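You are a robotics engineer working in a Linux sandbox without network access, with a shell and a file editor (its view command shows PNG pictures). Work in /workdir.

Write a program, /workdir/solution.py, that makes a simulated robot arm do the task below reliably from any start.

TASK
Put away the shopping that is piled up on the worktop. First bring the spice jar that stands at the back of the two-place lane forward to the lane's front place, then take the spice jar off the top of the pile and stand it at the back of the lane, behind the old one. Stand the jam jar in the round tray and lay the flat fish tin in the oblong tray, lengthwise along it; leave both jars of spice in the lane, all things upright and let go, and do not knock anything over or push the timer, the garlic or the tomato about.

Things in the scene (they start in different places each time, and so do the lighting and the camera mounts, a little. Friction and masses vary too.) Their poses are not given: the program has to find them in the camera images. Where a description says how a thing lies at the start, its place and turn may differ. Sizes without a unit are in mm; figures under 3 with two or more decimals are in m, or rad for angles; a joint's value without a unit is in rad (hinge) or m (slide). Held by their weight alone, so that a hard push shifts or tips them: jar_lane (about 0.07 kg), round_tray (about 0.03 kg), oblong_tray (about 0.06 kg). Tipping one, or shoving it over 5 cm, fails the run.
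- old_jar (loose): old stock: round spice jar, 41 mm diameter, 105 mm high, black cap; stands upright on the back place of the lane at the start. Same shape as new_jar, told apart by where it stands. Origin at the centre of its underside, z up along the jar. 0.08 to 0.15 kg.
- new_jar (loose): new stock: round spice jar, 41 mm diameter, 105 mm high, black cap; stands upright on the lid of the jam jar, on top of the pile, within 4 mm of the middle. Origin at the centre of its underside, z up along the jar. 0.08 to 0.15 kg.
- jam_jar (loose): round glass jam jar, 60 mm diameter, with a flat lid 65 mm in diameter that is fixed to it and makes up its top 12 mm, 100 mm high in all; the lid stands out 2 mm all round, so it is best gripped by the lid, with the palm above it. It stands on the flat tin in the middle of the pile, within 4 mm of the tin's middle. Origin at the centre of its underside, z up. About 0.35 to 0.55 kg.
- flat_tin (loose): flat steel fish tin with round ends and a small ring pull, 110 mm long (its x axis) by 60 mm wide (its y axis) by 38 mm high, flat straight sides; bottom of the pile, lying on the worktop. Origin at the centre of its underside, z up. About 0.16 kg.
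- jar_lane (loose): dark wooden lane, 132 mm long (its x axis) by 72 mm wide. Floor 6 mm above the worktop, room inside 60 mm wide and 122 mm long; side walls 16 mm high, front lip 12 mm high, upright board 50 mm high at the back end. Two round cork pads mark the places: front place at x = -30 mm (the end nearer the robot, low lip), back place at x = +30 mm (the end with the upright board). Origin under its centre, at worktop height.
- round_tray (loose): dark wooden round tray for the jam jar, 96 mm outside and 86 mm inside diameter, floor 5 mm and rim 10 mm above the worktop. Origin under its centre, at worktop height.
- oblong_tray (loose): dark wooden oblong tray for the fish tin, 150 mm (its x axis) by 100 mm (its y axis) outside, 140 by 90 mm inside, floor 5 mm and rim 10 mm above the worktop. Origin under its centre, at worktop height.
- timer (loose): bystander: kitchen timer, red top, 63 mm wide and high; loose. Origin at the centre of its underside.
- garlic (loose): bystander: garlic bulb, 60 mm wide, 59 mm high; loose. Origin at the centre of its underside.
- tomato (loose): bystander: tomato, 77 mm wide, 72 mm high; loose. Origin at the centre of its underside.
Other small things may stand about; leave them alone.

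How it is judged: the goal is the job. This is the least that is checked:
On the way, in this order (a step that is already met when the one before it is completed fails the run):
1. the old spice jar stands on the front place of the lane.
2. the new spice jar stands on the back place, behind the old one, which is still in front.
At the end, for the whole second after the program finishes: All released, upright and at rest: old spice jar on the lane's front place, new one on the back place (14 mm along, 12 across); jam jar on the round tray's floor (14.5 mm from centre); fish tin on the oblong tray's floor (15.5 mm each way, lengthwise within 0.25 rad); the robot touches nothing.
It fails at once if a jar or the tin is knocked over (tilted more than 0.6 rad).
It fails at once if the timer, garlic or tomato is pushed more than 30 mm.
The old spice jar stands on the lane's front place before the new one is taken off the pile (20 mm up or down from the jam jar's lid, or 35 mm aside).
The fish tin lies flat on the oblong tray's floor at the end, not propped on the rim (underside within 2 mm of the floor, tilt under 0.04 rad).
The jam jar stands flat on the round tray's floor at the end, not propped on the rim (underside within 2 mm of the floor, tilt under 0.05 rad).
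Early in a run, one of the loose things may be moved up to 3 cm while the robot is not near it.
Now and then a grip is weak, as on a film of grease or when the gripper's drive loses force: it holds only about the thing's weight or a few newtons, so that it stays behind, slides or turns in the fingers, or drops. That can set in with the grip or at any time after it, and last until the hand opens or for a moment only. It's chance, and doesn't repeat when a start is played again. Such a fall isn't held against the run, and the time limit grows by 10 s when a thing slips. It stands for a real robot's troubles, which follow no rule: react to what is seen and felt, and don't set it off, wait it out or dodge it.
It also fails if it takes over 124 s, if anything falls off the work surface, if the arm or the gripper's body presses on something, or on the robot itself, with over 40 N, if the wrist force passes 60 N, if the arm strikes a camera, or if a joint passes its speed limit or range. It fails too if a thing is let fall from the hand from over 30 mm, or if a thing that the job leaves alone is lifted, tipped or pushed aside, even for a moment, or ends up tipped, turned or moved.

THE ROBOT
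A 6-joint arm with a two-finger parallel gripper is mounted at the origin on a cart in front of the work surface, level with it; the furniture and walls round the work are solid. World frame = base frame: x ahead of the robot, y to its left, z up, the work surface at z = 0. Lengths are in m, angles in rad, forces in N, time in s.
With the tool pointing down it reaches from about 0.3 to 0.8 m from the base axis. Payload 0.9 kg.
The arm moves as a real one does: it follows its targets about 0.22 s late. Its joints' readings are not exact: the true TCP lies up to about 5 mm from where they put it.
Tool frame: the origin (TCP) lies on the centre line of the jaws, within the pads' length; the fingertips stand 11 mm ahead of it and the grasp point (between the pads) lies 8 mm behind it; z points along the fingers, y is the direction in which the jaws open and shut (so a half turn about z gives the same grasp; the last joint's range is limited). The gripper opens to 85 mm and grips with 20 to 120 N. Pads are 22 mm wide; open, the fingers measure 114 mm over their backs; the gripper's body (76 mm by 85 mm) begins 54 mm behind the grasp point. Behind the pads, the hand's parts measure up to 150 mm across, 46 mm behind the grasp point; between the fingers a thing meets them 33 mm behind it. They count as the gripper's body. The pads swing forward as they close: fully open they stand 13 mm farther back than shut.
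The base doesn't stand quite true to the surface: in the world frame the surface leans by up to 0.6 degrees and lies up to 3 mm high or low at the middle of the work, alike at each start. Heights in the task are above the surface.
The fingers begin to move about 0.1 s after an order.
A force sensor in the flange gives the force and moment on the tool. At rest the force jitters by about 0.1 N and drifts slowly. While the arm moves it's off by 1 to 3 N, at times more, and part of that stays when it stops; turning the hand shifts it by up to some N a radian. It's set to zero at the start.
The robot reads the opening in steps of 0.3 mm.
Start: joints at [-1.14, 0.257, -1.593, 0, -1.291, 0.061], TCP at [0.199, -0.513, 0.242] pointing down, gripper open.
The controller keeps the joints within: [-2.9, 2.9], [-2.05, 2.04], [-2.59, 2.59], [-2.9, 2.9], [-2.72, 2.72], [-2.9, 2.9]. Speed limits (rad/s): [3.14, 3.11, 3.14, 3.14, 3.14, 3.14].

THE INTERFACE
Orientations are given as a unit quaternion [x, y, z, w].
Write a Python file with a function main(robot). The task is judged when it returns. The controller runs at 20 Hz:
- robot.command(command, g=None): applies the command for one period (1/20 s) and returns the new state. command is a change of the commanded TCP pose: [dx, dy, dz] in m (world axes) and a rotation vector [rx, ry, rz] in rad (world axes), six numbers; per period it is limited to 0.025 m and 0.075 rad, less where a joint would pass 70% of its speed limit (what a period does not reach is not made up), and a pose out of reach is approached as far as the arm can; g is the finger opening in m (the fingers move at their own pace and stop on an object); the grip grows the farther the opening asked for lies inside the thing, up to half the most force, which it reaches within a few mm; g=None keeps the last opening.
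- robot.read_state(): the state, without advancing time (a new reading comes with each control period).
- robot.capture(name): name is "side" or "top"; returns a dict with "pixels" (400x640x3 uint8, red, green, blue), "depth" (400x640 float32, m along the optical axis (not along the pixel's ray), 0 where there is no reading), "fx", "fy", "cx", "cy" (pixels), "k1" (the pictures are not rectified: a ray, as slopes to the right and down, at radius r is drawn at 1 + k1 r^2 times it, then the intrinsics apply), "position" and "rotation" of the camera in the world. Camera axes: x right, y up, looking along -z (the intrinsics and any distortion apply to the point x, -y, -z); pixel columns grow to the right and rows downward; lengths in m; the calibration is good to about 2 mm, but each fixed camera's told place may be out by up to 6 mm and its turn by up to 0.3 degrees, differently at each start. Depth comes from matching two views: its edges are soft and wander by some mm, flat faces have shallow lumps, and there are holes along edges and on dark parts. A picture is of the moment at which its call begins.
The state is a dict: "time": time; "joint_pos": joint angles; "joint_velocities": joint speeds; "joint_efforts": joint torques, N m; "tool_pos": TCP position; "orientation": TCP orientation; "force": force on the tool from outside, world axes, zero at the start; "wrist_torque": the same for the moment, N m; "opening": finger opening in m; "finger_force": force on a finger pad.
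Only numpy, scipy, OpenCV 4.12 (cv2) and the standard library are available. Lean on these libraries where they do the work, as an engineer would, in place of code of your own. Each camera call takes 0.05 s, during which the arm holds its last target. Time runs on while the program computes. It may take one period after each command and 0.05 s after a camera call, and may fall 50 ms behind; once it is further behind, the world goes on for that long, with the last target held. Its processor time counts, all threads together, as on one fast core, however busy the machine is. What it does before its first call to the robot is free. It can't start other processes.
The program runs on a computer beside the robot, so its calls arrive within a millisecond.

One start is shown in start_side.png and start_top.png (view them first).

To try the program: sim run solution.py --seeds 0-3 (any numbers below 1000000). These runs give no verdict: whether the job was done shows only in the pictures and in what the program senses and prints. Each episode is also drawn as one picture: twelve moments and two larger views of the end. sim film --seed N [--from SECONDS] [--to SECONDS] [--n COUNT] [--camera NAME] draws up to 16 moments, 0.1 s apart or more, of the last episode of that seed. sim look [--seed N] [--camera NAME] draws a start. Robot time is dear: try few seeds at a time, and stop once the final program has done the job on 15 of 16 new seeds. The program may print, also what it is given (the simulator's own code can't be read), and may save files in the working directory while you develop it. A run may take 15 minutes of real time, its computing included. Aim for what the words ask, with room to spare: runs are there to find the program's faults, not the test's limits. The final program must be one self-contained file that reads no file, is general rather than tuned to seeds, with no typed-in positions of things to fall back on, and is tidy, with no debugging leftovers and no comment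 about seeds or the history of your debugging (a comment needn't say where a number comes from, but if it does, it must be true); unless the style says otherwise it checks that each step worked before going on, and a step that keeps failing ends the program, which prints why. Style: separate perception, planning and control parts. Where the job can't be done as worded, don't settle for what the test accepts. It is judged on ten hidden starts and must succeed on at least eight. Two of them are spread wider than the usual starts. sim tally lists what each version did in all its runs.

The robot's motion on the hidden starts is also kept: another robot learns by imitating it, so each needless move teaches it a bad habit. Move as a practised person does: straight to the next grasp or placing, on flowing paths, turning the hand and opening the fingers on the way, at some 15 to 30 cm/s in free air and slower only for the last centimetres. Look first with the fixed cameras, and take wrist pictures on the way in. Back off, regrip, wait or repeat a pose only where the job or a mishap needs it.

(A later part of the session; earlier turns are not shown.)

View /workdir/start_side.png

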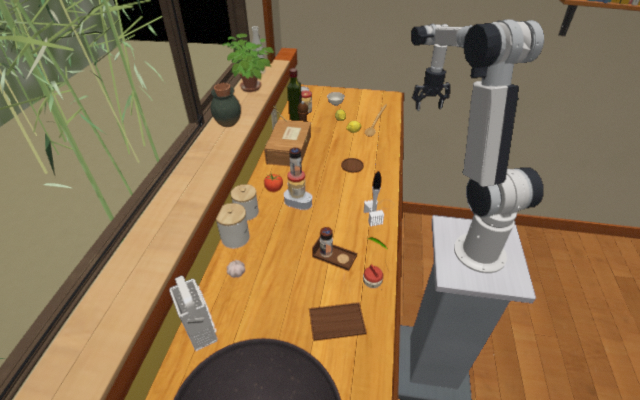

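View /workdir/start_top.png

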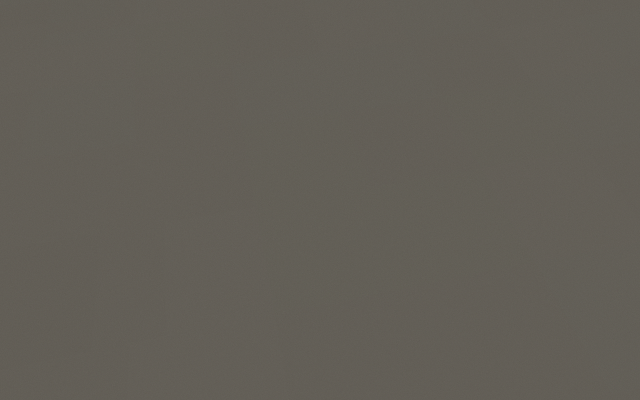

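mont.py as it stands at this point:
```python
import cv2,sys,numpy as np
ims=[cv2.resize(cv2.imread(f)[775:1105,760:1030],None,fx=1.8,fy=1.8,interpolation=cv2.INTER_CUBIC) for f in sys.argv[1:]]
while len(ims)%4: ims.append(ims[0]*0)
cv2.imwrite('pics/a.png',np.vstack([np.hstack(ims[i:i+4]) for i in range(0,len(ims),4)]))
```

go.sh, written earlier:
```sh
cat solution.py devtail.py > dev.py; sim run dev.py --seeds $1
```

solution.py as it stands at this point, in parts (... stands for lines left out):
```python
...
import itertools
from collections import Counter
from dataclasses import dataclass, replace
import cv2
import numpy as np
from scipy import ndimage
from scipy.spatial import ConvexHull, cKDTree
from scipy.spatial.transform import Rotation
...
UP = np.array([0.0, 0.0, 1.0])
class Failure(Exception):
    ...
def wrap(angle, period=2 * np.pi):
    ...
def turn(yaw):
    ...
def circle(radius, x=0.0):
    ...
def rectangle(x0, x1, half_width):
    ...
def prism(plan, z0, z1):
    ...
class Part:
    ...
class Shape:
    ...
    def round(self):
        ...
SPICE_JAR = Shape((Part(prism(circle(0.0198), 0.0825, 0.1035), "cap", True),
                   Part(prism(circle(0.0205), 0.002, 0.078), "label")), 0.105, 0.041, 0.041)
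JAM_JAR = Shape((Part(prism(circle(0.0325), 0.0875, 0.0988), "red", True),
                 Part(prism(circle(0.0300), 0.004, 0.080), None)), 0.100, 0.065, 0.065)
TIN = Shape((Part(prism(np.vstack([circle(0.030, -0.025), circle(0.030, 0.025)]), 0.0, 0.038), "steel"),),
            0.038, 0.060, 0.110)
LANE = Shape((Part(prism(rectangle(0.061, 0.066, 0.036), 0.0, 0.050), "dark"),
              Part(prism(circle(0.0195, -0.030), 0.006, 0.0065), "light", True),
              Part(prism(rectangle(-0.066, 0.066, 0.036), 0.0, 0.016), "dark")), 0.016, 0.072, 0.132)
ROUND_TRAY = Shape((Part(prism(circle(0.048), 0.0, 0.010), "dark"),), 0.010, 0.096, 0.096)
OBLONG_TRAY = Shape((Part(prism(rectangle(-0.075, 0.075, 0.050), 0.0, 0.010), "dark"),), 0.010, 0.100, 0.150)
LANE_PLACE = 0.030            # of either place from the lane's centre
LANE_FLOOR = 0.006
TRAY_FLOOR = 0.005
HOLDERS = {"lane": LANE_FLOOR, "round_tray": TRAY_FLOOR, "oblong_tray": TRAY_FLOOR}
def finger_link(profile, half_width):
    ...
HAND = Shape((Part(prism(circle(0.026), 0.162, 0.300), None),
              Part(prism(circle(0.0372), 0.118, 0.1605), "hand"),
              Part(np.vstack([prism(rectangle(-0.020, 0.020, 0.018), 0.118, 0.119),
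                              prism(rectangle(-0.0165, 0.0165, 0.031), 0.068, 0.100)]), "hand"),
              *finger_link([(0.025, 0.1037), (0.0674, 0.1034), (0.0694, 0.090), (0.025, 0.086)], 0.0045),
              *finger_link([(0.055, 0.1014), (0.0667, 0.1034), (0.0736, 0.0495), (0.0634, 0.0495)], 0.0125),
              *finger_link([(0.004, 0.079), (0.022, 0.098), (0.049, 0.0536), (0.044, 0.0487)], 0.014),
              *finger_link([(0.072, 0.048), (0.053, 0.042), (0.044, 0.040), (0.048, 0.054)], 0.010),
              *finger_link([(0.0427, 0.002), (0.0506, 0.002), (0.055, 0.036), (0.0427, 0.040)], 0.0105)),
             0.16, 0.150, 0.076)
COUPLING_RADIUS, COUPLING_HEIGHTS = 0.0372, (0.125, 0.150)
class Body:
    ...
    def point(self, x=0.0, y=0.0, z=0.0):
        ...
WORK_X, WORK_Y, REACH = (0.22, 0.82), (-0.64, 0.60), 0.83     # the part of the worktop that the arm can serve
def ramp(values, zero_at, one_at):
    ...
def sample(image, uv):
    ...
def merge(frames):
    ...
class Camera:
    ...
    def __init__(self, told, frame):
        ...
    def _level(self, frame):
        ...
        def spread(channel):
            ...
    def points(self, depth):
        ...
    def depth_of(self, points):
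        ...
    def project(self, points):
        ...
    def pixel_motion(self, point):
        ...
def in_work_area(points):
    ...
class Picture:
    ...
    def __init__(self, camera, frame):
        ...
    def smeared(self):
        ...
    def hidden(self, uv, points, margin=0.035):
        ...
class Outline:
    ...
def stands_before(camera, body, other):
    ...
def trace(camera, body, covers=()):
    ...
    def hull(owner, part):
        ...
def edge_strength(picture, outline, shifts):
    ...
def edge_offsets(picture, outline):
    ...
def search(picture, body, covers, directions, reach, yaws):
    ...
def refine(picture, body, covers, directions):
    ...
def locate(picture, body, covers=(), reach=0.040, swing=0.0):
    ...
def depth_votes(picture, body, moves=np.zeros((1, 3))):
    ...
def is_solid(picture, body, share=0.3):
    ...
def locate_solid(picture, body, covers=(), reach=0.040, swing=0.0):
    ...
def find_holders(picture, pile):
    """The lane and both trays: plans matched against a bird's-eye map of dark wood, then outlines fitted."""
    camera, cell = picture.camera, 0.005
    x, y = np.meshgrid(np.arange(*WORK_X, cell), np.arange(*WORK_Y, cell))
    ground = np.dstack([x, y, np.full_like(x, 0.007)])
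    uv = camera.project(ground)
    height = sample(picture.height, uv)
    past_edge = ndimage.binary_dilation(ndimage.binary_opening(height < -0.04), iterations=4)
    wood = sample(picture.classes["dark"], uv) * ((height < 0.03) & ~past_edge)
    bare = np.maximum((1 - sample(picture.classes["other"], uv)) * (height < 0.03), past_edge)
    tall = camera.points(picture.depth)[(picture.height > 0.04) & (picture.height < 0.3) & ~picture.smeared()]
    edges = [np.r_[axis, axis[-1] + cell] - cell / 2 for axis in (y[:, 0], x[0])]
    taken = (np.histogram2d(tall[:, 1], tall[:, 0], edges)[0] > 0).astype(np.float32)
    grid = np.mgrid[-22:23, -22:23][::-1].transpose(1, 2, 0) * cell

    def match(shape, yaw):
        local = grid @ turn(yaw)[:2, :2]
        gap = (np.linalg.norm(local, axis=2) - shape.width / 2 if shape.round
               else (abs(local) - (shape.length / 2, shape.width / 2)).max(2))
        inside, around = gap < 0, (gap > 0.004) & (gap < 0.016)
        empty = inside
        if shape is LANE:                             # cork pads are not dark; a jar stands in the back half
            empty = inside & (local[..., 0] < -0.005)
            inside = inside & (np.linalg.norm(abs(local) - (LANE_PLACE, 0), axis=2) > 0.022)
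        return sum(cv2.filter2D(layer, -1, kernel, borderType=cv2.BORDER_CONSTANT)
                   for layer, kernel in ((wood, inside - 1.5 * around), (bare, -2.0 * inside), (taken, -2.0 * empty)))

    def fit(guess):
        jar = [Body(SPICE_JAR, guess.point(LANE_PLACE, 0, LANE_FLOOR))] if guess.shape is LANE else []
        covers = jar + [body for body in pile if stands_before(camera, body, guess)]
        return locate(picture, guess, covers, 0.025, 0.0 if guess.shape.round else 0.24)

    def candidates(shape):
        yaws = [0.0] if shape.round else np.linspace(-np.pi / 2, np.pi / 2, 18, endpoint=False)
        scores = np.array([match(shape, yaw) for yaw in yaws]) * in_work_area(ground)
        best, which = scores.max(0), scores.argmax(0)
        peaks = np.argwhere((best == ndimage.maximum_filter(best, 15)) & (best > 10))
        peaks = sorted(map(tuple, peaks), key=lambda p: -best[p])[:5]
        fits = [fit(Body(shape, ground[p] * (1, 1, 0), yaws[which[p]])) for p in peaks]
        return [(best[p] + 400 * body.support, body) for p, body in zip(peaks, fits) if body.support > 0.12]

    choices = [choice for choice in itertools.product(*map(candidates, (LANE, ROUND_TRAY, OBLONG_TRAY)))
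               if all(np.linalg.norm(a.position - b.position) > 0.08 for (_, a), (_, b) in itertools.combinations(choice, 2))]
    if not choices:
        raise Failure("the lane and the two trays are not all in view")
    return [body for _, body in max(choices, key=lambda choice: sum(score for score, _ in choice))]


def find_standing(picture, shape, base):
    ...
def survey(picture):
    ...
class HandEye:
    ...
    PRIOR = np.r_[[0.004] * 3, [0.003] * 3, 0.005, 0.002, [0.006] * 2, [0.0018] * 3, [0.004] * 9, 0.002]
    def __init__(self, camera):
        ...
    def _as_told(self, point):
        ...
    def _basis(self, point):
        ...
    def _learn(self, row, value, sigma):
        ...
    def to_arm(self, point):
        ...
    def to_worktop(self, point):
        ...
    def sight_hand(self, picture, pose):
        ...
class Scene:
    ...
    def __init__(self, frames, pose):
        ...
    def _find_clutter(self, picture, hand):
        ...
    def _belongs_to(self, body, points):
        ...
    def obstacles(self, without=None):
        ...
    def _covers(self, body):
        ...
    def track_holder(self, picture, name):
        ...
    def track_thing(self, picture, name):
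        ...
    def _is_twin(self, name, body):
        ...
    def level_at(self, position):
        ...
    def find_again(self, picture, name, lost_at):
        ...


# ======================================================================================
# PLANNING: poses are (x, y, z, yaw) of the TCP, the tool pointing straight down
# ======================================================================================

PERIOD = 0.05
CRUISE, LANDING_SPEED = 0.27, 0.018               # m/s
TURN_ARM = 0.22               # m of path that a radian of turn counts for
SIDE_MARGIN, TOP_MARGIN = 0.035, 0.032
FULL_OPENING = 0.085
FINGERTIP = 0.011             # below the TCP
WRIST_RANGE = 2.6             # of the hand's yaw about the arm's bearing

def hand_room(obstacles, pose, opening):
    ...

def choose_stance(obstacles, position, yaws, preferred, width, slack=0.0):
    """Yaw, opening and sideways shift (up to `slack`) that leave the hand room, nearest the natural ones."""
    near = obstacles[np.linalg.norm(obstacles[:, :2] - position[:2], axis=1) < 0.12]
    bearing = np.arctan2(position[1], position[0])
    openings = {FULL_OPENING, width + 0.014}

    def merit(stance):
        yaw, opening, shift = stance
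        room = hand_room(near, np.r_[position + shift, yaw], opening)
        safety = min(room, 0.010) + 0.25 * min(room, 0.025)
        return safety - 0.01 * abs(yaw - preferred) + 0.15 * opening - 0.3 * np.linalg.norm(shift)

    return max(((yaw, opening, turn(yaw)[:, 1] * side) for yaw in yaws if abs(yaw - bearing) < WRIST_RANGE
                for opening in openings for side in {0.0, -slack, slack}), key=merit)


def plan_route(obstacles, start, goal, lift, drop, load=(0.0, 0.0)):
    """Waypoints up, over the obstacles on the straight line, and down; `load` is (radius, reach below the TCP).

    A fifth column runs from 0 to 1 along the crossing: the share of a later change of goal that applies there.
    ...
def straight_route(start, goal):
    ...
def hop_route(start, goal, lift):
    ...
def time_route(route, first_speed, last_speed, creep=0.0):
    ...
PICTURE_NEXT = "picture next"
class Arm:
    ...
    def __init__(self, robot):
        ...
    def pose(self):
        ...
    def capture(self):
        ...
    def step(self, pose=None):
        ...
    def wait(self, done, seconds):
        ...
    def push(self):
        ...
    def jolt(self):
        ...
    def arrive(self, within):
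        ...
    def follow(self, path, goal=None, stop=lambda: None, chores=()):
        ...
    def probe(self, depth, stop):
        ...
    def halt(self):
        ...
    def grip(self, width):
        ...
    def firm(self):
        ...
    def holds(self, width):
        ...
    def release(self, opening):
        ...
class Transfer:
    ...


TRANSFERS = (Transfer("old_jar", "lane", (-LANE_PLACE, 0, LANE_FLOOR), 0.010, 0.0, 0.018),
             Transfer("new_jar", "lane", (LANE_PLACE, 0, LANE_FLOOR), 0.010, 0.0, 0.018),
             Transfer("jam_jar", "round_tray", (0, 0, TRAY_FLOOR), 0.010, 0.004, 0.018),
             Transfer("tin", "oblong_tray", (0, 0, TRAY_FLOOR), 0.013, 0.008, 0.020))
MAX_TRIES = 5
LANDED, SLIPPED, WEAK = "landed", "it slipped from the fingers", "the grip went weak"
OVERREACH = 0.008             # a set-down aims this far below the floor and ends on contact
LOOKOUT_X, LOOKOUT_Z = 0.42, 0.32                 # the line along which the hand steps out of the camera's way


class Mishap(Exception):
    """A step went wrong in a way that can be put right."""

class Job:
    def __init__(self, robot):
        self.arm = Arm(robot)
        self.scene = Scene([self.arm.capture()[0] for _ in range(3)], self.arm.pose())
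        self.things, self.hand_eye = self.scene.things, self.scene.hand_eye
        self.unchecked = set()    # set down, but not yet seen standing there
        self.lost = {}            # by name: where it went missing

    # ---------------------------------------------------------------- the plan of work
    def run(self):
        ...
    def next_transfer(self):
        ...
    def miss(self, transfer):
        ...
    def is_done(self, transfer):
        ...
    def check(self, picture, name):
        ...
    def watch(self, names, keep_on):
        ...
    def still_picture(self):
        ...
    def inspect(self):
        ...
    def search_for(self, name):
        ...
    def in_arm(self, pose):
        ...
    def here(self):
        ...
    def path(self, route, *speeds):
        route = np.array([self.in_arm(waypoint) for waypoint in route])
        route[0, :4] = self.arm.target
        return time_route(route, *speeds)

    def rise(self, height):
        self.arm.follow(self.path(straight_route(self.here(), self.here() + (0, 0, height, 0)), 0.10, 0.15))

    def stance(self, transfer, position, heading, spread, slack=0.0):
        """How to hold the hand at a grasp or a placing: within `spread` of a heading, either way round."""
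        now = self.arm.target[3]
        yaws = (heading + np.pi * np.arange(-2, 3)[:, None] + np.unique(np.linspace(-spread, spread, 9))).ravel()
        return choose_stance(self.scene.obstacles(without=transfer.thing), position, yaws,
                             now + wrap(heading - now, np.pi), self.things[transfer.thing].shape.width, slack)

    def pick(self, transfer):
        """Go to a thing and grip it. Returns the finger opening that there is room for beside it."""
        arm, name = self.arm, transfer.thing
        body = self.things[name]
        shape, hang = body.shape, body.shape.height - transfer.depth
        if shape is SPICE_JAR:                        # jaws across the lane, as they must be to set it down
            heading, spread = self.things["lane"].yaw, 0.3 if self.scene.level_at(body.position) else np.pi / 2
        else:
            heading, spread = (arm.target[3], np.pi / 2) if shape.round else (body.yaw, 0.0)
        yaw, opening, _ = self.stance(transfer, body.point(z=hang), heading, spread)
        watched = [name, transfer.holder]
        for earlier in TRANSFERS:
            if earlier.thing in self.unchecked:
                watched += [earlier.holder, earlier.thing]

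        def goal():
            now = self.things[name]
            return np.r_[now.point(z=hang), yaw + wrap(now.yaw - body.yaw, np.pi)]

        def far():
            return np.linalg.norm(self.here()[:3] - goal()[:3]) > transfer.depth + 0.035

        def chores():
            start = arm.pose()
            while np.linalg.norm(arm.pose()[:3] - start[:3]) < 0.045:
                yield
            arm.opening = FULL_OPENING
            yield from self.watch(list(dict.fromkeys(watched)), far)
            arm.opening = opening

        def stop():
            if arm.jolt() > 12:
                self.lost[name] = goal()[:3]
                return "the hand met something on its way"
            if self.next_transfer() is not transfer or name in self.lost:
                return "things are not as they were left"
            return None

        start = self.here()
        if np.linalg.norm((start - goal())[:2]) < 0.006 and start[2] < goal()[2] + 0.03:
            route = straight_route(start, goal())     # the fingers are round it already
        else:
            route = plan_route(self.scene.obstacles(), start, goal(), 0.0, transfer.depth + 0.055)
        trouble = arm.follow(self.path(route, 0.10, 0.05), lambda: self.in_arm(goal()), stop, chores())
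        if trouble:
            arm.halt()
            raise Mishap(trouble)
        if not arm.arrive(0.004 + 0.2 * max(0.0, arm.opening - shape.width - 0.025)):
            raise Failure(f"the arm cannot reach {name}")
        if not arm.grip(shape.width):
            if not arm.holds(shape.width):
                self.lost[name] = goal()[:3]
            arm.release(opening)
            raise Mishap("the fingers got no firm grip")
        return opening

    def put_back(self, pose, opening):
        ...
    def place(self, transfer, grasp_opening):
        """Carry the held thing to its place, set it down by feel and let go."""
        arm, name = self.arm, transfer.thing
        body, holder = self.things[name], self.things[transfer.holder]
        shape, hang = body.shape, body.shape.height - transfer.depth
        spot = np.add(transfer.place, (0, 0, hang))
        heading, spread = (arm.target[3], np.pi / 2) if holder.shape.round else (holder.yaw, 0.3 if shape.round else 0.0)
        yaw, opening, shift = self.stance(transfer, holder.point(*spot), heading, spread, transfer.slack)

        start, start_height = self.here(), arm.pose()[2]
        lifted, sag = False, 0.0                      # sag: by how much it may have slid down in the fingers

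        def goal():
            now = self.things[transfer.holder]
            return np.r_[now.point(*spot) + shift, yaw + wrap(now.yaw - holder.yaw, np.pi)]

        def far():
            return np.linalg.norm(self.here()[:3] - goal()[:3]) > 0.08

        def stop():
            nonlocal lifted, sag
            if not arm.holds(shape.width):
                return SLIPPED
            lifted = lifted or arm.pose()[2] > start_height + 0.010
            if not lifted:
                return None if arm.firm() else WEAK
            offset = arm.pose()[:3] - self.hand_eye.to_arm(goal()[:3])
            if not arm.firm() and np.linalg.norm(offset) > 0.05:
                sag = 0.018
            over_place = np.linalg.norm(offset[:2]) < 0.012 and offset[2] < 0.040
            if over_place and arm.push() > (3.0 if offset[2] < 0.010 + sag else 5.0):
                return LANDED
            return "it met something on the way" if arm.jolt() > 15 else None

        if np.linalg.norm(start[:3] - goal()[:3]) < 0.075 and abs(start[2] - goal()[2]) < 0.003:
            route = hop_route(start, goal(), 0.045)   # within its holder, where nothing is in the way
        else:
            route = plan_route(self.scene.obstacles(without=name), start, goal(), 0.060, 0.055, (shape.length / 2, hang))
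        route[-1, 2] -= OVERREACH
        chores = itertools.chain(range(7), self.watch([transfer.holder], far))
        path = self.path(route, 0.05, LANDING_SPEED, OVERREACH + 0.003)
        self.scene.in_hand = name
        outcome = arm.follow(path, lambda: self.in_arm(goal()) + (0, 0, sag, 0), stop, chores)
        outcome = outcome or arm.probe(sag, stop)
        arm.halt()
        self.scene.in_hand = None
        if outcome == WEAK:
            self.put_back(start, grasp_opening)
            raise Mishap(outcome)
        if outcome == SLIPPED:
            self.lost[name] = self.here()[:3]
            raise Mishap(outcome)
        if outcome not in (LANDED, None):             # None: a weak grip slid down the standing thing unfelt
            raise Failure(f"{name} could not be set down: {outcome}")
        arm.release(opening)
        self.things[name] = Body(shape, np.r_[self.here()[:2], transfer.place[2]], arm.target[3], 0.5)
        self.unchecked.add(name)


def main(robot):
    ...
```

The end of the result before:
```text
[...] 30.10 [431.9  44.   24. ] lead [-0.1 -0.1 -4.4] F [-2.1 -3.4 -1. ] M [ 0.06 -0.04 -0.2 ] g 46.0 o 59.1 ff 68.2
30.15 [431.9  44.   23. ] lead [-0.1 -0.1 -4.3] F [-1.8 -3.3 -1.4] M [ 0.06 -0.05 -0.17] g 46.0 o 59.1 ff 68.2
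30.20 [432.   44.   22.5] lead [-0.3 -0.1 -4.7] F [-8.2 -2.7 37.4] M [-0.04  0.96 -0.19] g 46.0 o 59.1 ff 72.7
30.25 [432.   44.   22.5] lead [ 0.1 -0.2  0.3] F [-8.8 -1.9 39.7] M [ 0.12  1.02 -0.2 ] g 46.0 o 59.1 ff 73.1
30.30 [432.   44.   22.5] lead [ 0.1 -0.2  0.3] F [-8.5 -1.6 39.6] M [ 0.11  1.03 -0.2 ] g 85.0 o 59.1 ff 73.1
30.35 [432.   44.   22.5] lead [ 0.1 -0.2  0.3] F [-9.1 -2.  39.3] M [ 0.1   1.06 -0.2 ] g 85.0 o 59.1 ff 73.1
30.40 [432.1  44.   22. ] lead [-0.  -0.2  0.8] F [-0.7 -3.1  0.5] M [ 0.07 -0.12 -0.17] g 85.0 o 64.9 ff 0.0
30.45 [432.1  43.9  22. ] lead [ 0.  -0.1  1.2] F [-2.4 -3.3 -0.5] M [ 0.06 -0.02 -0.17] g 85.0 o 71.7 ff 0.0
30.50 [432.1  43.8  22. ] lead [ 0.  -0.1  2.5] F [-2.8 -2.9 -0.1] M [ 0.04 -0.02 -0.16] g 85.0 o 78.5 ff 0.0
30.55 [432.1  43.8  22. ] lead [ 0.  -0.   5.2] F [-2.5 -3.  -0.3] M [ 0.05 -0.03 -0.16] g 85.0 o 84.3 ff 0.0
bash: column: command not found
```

```bash
cd /workdir; python3 - <<'E'
s=open('solution.py').read()
s=s.replace("0.27, 0.018 ","0.27, 0.012 ").replace("sag = 0.018","sag = 0.020").replace("OVERREACH = 0.008 ","OVERREACH = 0.007 ")
s=s.replace('''    choices = [choice for choice in itertools.product(*map(candidates, (LANE, ROUND_TRAY, OBLONG_TRAY)))
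               if all(np.linalg.norm(a.position - b.position) > 0.08 for (_, a), (_, b) in itertools.combinations(choice, 2))]
''','''    def apart(choice):
        return all(np.linalg.norm(a.position - b.position) > 0.08 for (_, a), (_, b) in itertools.combinations(choice, 2))

    choices = list(filter(apart, itertools.product(*map(candidates, (LANE, ROUND_TRAY, OBLONG_TRAY)))))
''')
open('solution.py','w').write(s)
E
sim run solution.py --seeds 200-207 | tee r1.txt | grep -v drawn; python3 mont.py $(grep -o '/workdir/pics/film.*' r1.txt)
```

View /workdir/pics/a.png

```text
seed 200: ran (29.67 s, 0.37 s of it while the program computed)
  peaks (forces smoothed over 0.04 s; joint_speed as a share of its limit): {'wrist_N': 20.77, 'joint_speed': 0.29}
  printed:
    Put away: old_jar (1 mm off centre), new_jar (1 mm off centre), jam_jar (1 mm off centre), tin (3 mm off centre)
seed 201: ran (33.28 s, 0.33 s of it while the program computed)
  peaks (forces smoothed over 0.04 s; joint_speed as a share of its limit): {'wrist_N': 24.65, 'joint_speed': 0.35}
  printed:
    old_jar: the grip went weak
    tin: the grip went weak
    tin: the grip went weak
    Put away: old_jar (0 mm off centre), new_jar (2 mm off centre), jam_jar (3 mm off centre), tin (3 mm off centre)
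seed 202: ran (30.57 s, 0.42 s of it while the program computed)
  peaks (forces smoothed over 0.04 s; joint_speed as a share of its limit): {'wrist_N': 22.31, 'joint_speed': 0.31}
  printed:
    Put away: old_jar (0 mm off centre), new_jar (2 mm off centre), jam_jar (1 mm off centre), tin (1 mm off centre)
seed 203: ran (29.22 s, 0.38 s of it while the program computed)
  peaks (forces smoothed over 0.04 s; joint_speed as a share of its limit): {'wrist_N': 23.69, 'joint_speed': 0.38}
  printed:
    Put away: old_jar (3 mm off centre), new_jar (1 mm off centre), jam_jar (4 mm off centre), tin (2 mm off centre)
seed 204: ran (29.95 s, 0.2 s of it while the program computed)
  peaks (forces smoothed over 0.04 s; joint_speed as a share of its limit): {'wrist_N': 29.15, 'joint_speed': 0.28}
  printed:
    Put away: old_jar (0 mm off centre), new_jar (0 mm off centre), jam_jar (4 mm off centre), tin (0 mm off centre)
seed 205: ran (25.63 s, 0.28 s of it while the program computed)
  peaks (forces smoothed over 0.04 s; joint_speed as a share of its limit): {'wrist_N': 27.66, 'joint_speed': 0.17}
  printed:
    Put away: old_jar (0 mm off centre), new_jar (2 mm off centre), jam_jar (1 mm off centre), tin (1 mm off centre)
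seed 206: ran (16.06 s, 0.36 s of it while the program computed)
  peaks (forces smoothed over 0.04 s; joint_speed as a share of its limit): {'wrist_N': 55.39, 'joint_speed': 0.25}
  printed:
    old_jar: the hand met something on its way
    old_jar: the hand met something on its way
    old_jar: the hand met something on its way
    old_jar: the hand met something on its way
    old_jar: the hand met something on its way
    Stopped: old_jar is not in its place after 5 tries
seed 207: ran (33.86 s, 0.36 s of it while the program computed)
  peaks (forces smoothed over 0.04 s; joint_speed as a share of its limit): {'wrist_N': 20.9, 'joint_speed': 0.26}
  printed:
    Put away: old_jar (1 mm off centre), new_jar (1 mm off centre), jam_jar (2 mm off centre), tin (1 mm off centre)
8 run
```

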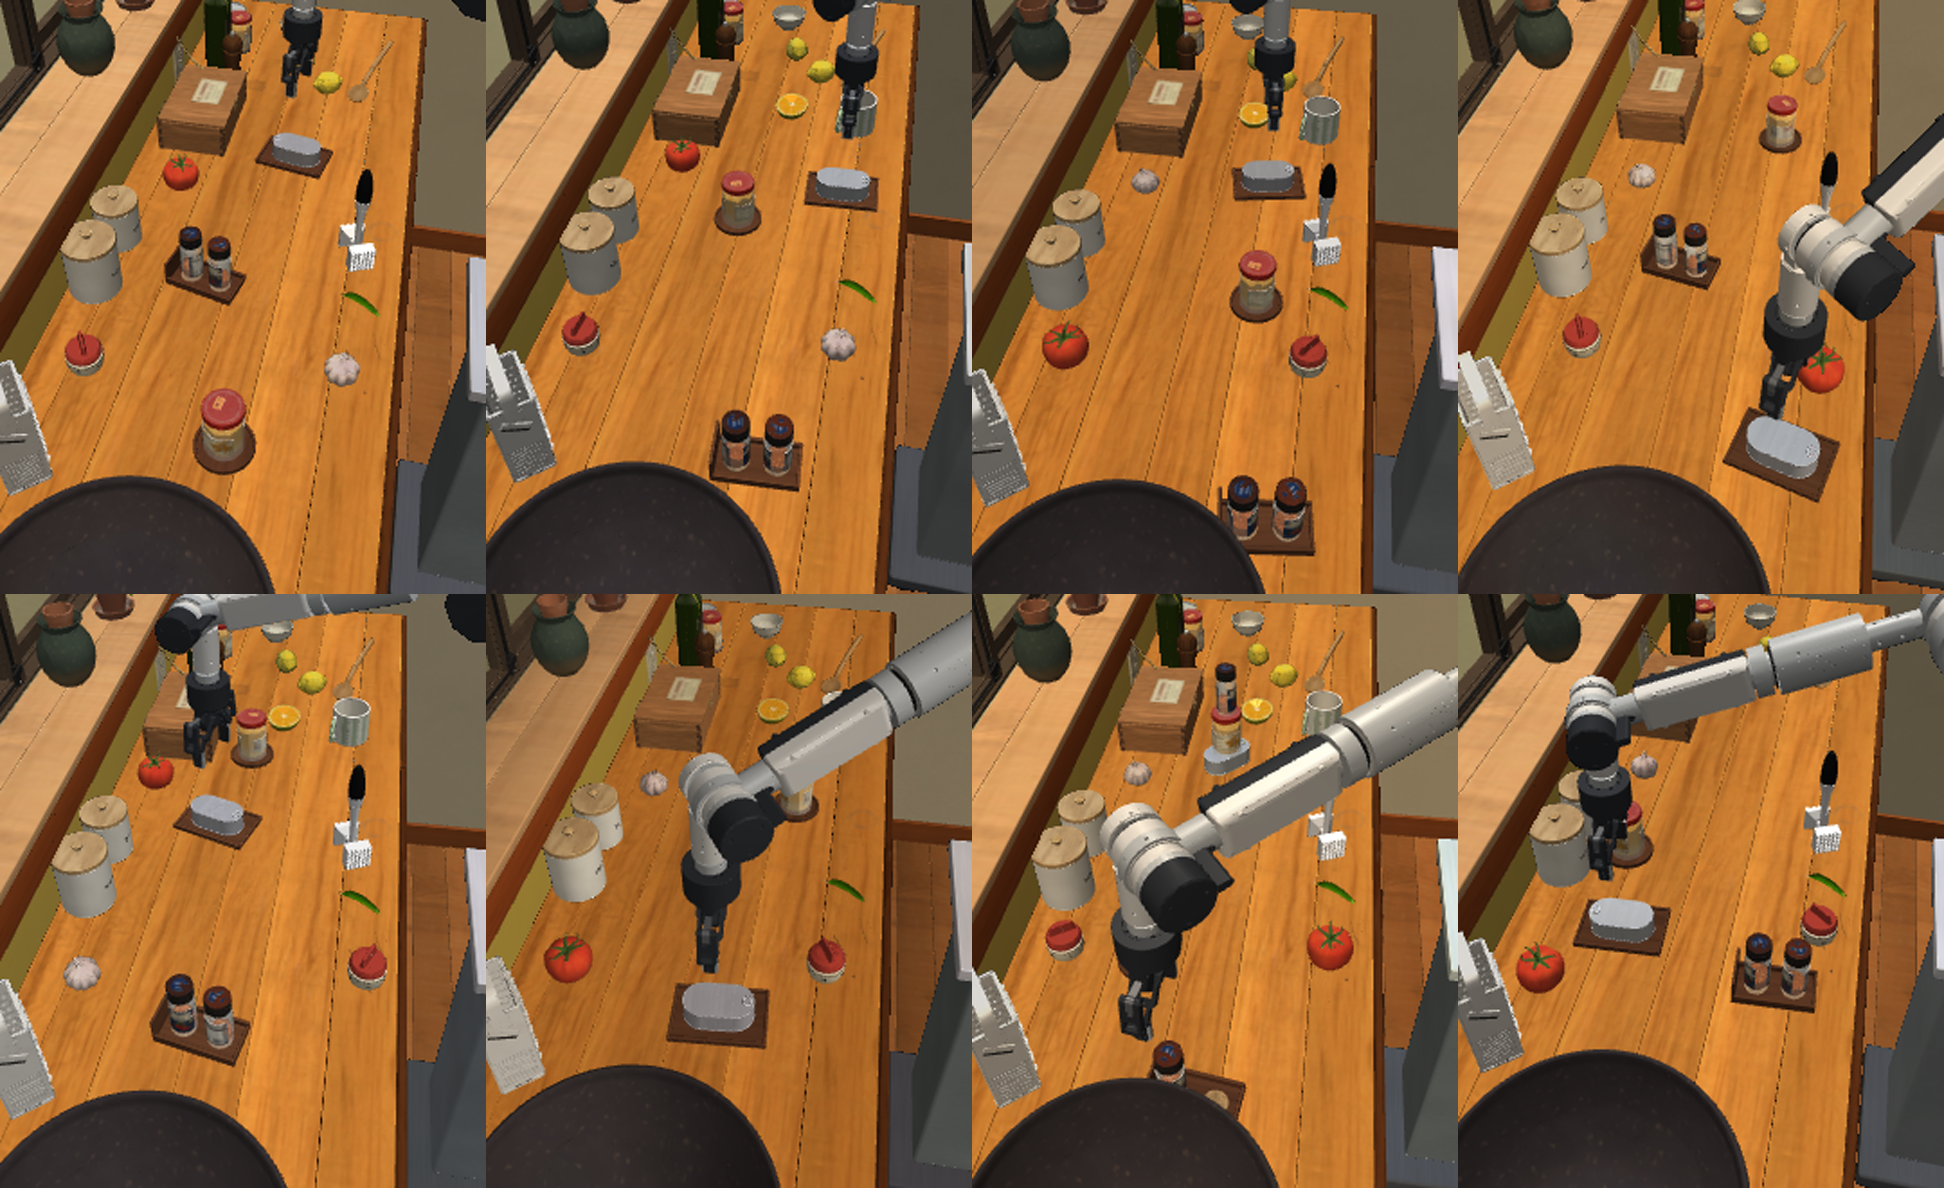

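```bash
cd /workdir; python3 - <<'E'
s=open('solution.py').read()
def rep(a,b):
    global s
    assert s.count(a)==1,(s.count(a),a)
    s=s.replace(a,b)
rep('''    """Yaw, opening and sideways shift (up to `slack`) that leave the hand room, nearest the natural ones."""''','''    """Yaw, opening and sideways shift (up to `slack`) that leave the hand room, nearest the natural ones; or None."""''')
rep('''    def merit(stance):
        yaw, opening, shift = stance
        room = hand_room(near, np.r_[position + shift, yaw], opening)
        safety = min(room, 0.010) + 0.25 * min(room, 0.025)
        return safety - 0.01 * abs(yaw - preferred) + 0.15 * opening - 0.3 * np.linalg.norm(shift)

    return max(((yaw, opening, turn(yaw)[:, 1] * side) for yaw in yaws if abs(yaw - bearing) < WRIST_RANGE
                for opening in openings for side in {0.0, -slack, slack}), key=merit)
''','''    def room(yaw, opening, shift):
        return hand_room(near, np.r_[position + shift, yaw], opening)

    def merit(stance):
        yaw, opening, shift = stance
        gap = room(*stance)
        safety = min(gap, 0.012) + 0.25 * min(gap, 0.025)
        return safety - 0.006 * abs(yaw - preferred) + 0.15 * opening - 0.3 * np.linalg.norm(shift)

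    best = max(((yaw, opening, turn(yaw)[:, 1] * side) for yaw in yaws if abs(yaw - bearing) < WRIST_RANGE
                for opening in openings for side in {0.0, -slack, slack}), key=merit)
    return best if room(*best) > -0.010 else None     # obstacles are seen somewhat larger than they are
''')
a=s.index("    def stance(");b=s.index("    def pick(")
s=s[:a]+'''    def stance(self, name, position, heading, slack=0.0):
        """How to hold the hand at a grasp or a placing: on a heading, or for a jar near it, either way round."""
        shape, now = self.things[name].shape, self.arm.target[3]
        preferred = now + wrap(heading - now, np.pi)
        yaws = preferred + np.pi * (np.linspace(-1, 1, 25) if shape.round else np.arange(-1, 2))
        stance = choose_stance(self.scene.obstacles(without=name), position, yaws, preferred, shape.width, slack)
        if stance is None:
            raise Failure(f"there is no room for the hand to handle {name}")
        return stance

'''+s[b:]
a=s.index("        if shape is SPICE_JAR:                        # jaws");b=s.index("        watched = [")
s=s[:a]+'''        if shape is SPICE_JAR:                        # jaws across the lane, clear of the other jar
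            heading = self.things["lane"].yaw
        else:
            heading = arm.target[3] if shape.round else body.yaw
        yaw, opening, _ = self.stance(name, body.point(z=hang), heading)
        last_look = transfer.depth + (0.035 if opening == FULL_OPENING else 0.10)
'''+s[b:]
rep("> transfer.depth + 0.035\n","> last_look\n")
rep('''        heading, spread = (arm.target[3], np.pi / 2) if holder.shape.round else (holder.yaw, 0.3 if shape.round else 0.0)
        yaw, opening, shift = self.stance(transfer, holder.point(*spot), heading, spread, transfer.slack)
''','''        heading = arm.target[3] if shape.round else holder.yaw
        yaw, opening, shift = self.stance(name, holder.point(*spot), heading, transfer.slack)
''')
rep('''                self.lost[name] = goal()[:3]
                return "the hand met something on its way"
''','''                return BUMPED
''')
rep('''        if trouble:
            arm.halt()
''','''        if trouble:
            arm.halt()
            if trouble == BUMPED:
                if name in self.bumped:
                    raise Failure(f"the hand keeps meeting something on its way to {name}")
                self.bumped.add(name)
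                self.lost[name] = goal()[:3]
''')
rep('''return "it met something on the way" if''','return BUMPED if')
rep('''LANDED, SLIPPED, WEAK = "landed", "it slipped from the fingers", "the grip went weak"''','''LANDED, SLIPPED, WEAK = "landed", "it slipped from the fingers", "the grip went weak"
BUMPED = "something was in the way"''')
rep("where it went missing\n","where it went missing\n        self.bumped = set()       # things on the way to which the hand has met something\n")
open('solution.py','w').write(s)
E
bash go.sh 206,5 | tee r2.txt;  python3 mont.py $(grep -o '/workdir/pics/film.*' r2.txt)
```

View /workdir/pics/a.png

```text
seed 206: ran (37.82 s, 0.42 s of it while the program computed)
  peaks (forces smoothed over 0.04 s; joint_speed as a share of its limit): {'wrist_N': 21.64, 'joint_speed': 0.28}
  printed:
    5.82 grip True 39.1 61 F [-1.4  0.7 12.6] err [0.3, -0.0, 1.3]
    7.82 release at [498.8, 441.1, 94.3] Fz [-0.3 -1.2 -1.   7.6  8.2]
    12.87 grip True 39.1 66 F [-1.5  2.4 22.6] err [0.4, -0.3, 1.2]
    18.32 release at [558.0, 434.0, 95.7] Fz [-0.3 -0.1  0.   8.5  7.1]
    19.82 MOVED round_tray None [-12.8, 13.3, 0.0] 0.75
    23.07 grip True 62.7 65 F [-1.5  1.  22.9] err [0.7, -0.7, 1.8]
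    26.87 release at [652.9, 201.8, 89.8] Fz [-3.7 -3.9 -3.3  2.2  5.5]
    30.82 grip True 58.8 64 F [-10.2   6.4  17.8] err [0.5, -0.5, 1.6]
    35.22 release at [670.2, 16.4, 25.2] Fz [-0.8 -1.3 -0.6  5.3 10.1]
    Put away: old_jar (1 mm off centre), new_jar (2 mm off centre), jam_jar (1 mm off centre), tin (3 mm off centre)
    36.42 END old_jar [0.4, -0.6] s0.49 | new_jar [2.2, -1.7] s0.53 | jam_jar [-0.2, -0.5] s0.73 | tin [-3.1, -1.3] s0.82 yaw -0.00
    scale 0.0015 z0 -0.6 bias 0.1
    d/run_0.3976.pkl
seed 5: ran (27.1 s, 0.25 s of it while the program computed)
  peaks (forces smoothed over 0.04 s; joint_speed as a share of its limit): {'wrist_N': 20.15, 'joint_speed': 0.28}
  printed:
    3.65 grip True 39.1 62 F [-1.4 -0.  18.5] err [0.6, -0.4, 1.2]
    5.60 release at [465.7, -202.2, 94.3] Fz [-1.8 -1.9 -1.3  5.6 13.8]
    8.55 grip True 39.1 66 F [-3.7 -1.8 23.3] err [0.4, -0.2, 1.2]
    11.55 release at [525.2, -211.8, 94.7] Fz [-1.1 -1.4 -0.6  5.4 12.5]
    12.55 MOVED round_tray None [18.5, -13.5, 0.0] 0.81
    14.10 grip True 62.7 67 F [-1.8 -1.2 21. ] err [0.9, -0.4, 1.8]
    16.65 release at [535.5, 31.0, 88.6] Fz [-4.  -3.9 -4.   3.2 10.2]
    19.75 grip True 59.1 70 F [ 3.   0.2 17.2] err [0.9, -0.1, 1.9]
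    24.50 release at [570.9, 413.7, 24.1] Fz [-0.9 -1.1 -1.6  4.   7.7]
    Put away: old_jar (2 mm off centre), new_jar (3 mm off centre), jam_jar (1 mm off centre), tin (9 mm off centre)
    25.70 END old_jar [-0.5, 2.2] s0.71 | new_jar [-3.3, 2.6] s0.68 | jam_jar [-0.4, 0.4] s0.86 | tin [-0.1, -9.3] s0.47 yaw 0.03
    scale -0.0034 z0 -0.9 bias 0.3
    d/run_0.3991.pkl
seed 5 drawn, picture: /workdir/pics/film_65_5.png
seed 206 drawn, picture: /workdir/pics/film_65_206.png
2 run
```

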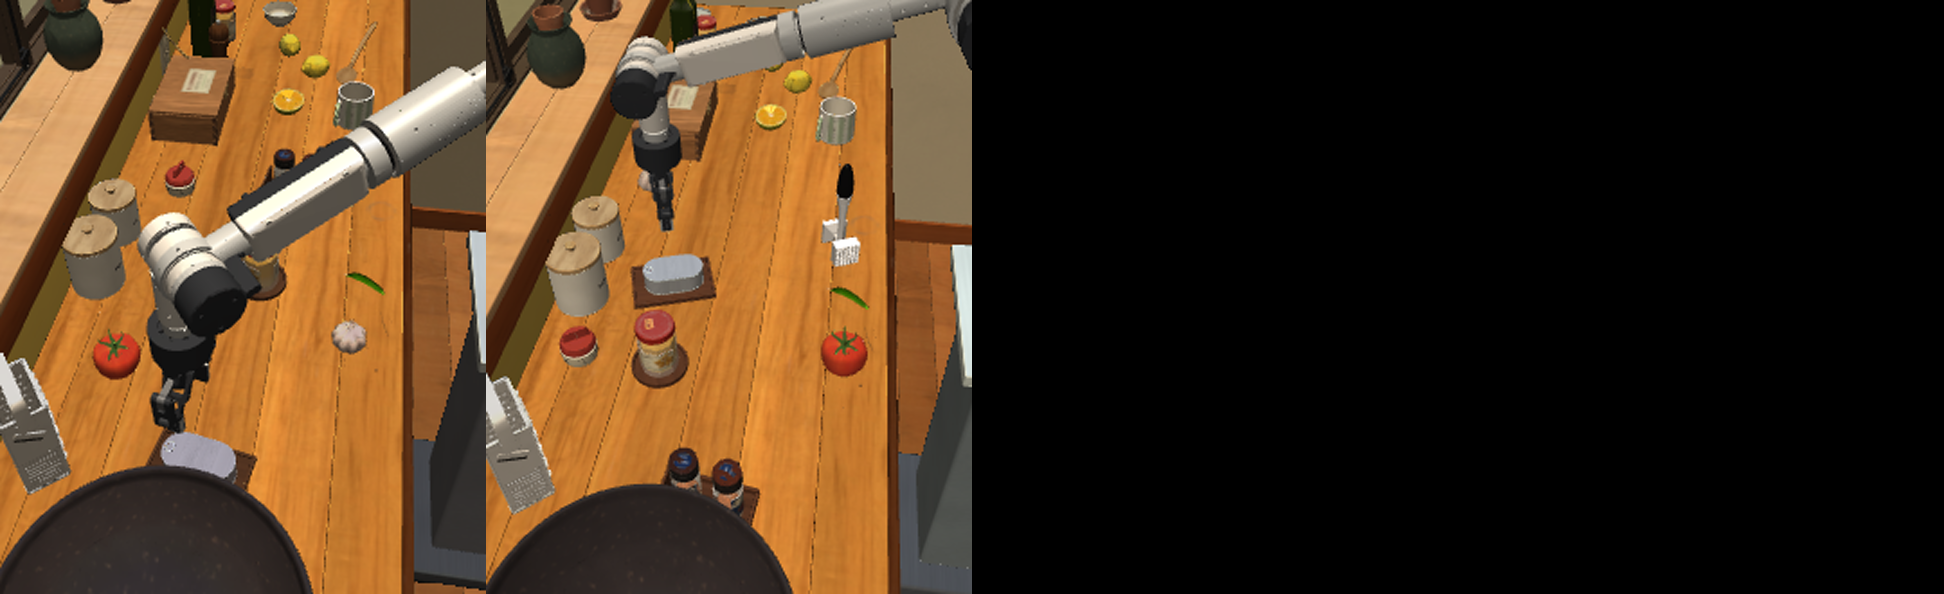

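```bash
cd /workdir; cat > t14.py <<'E'
from solution import *
import pickle,glob,types
for f in sorted(glob.glob('d/run_*_c0.pkl'))+sorted(glob.glob('d/cap_*.pkl')):
    o=pickle.load(open(f,'rb'));cs=[c for s,c in o[:3]] if 'run' in f else o['more']
    j=Job.__new__(Job);j.scene=Scene(cs,np.array([.1987,-.5126,.2417,-1.2]));j.things=T=j.scene.things;j.arm=types.SimpleNamespace(target=np.array([0,0,0,-1.2]));out=[]
    for t in TRANSFERS:
        b=T[t.thing];sh=b.shape;hang=sh.height-t.depth;h=T[t.holder]
        for pos,hd,sl in ((b.point(z=hang),lambda:T['lane'].yaw if sh is SPICE_JAR else j.arm.target[3] if sh.round else b.yaw,0),(h.point(*np.add(t.place,(0,0,hang))),lambda:j.arm.target[3] if sh.round else h.yaw,t.slack)):
            H=hd();y,op,s=j.stance(t.thing,pos,H,sl);j.arm.target[3]=y;r=hand_room(j.scene.obstacles(t.thing),np.r_[pos+s,y],op)
            d=wrap(y-H,np.pi)
            if abs(d)>.01 or op<.085 or s.any() or r<.015: out.append('%s%s turn%.2f op%d sh%d room%d'%(t.thing[:3],'>' if pos[2]!=b.point(z=hang)[2] or pos[0]!=b.position[0] else '<',d,op*1e3,1e3*np.linalg.norm(s),r*1e3))
        T[t.thing]=Body(sh,h.point(*t.place),y)
    print(f[6:12],out)
E
python3 t14.py
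```

```text
0.3719 []
0.3746 []
0.3760 []
0.3771 []
0.3772 []
0.3796 []
0.3819 ['tin> turn0.00 op74 sh8 room10']
0.3879 []
0.3893 []
0.3976 ['old< turn1.57 op85 sh0 room19', 'new< turn0.26 op85 sh0 room77', 'new> turn-1.31 op85 sh0 room-2']
0.3991 ['tin< turn0.00 op74 sh0 room9', 'tin> turn0.00 op74 sh8 room1']
0.4004 ['jam< turn0.79 op85 sh0 room27', 'tin< turn0.00 op74 sh0 room9']
0.4021 []
0.4039 []
0.3709 []
0.3722 ['jam< turn0.79 op85 sh0 room26']
0.3748 []
0.3771 []
0.3841 []
0.3873 ['old< turn0.26 op85 sh0 room23', 'new> turn0.26 op85 sh0 room22']
0.3926 ['tin< turn0.00 op85 sh0 room3']
0.3971 []
0.3972 []
0.3991 ['tin< turn0.00 op74 sh0 room8', 'tin> turn0.00 op74 sh8 room5']
0.4024 []
0.4040 []
179921 []
179921 []
179921 []
179921 []
```

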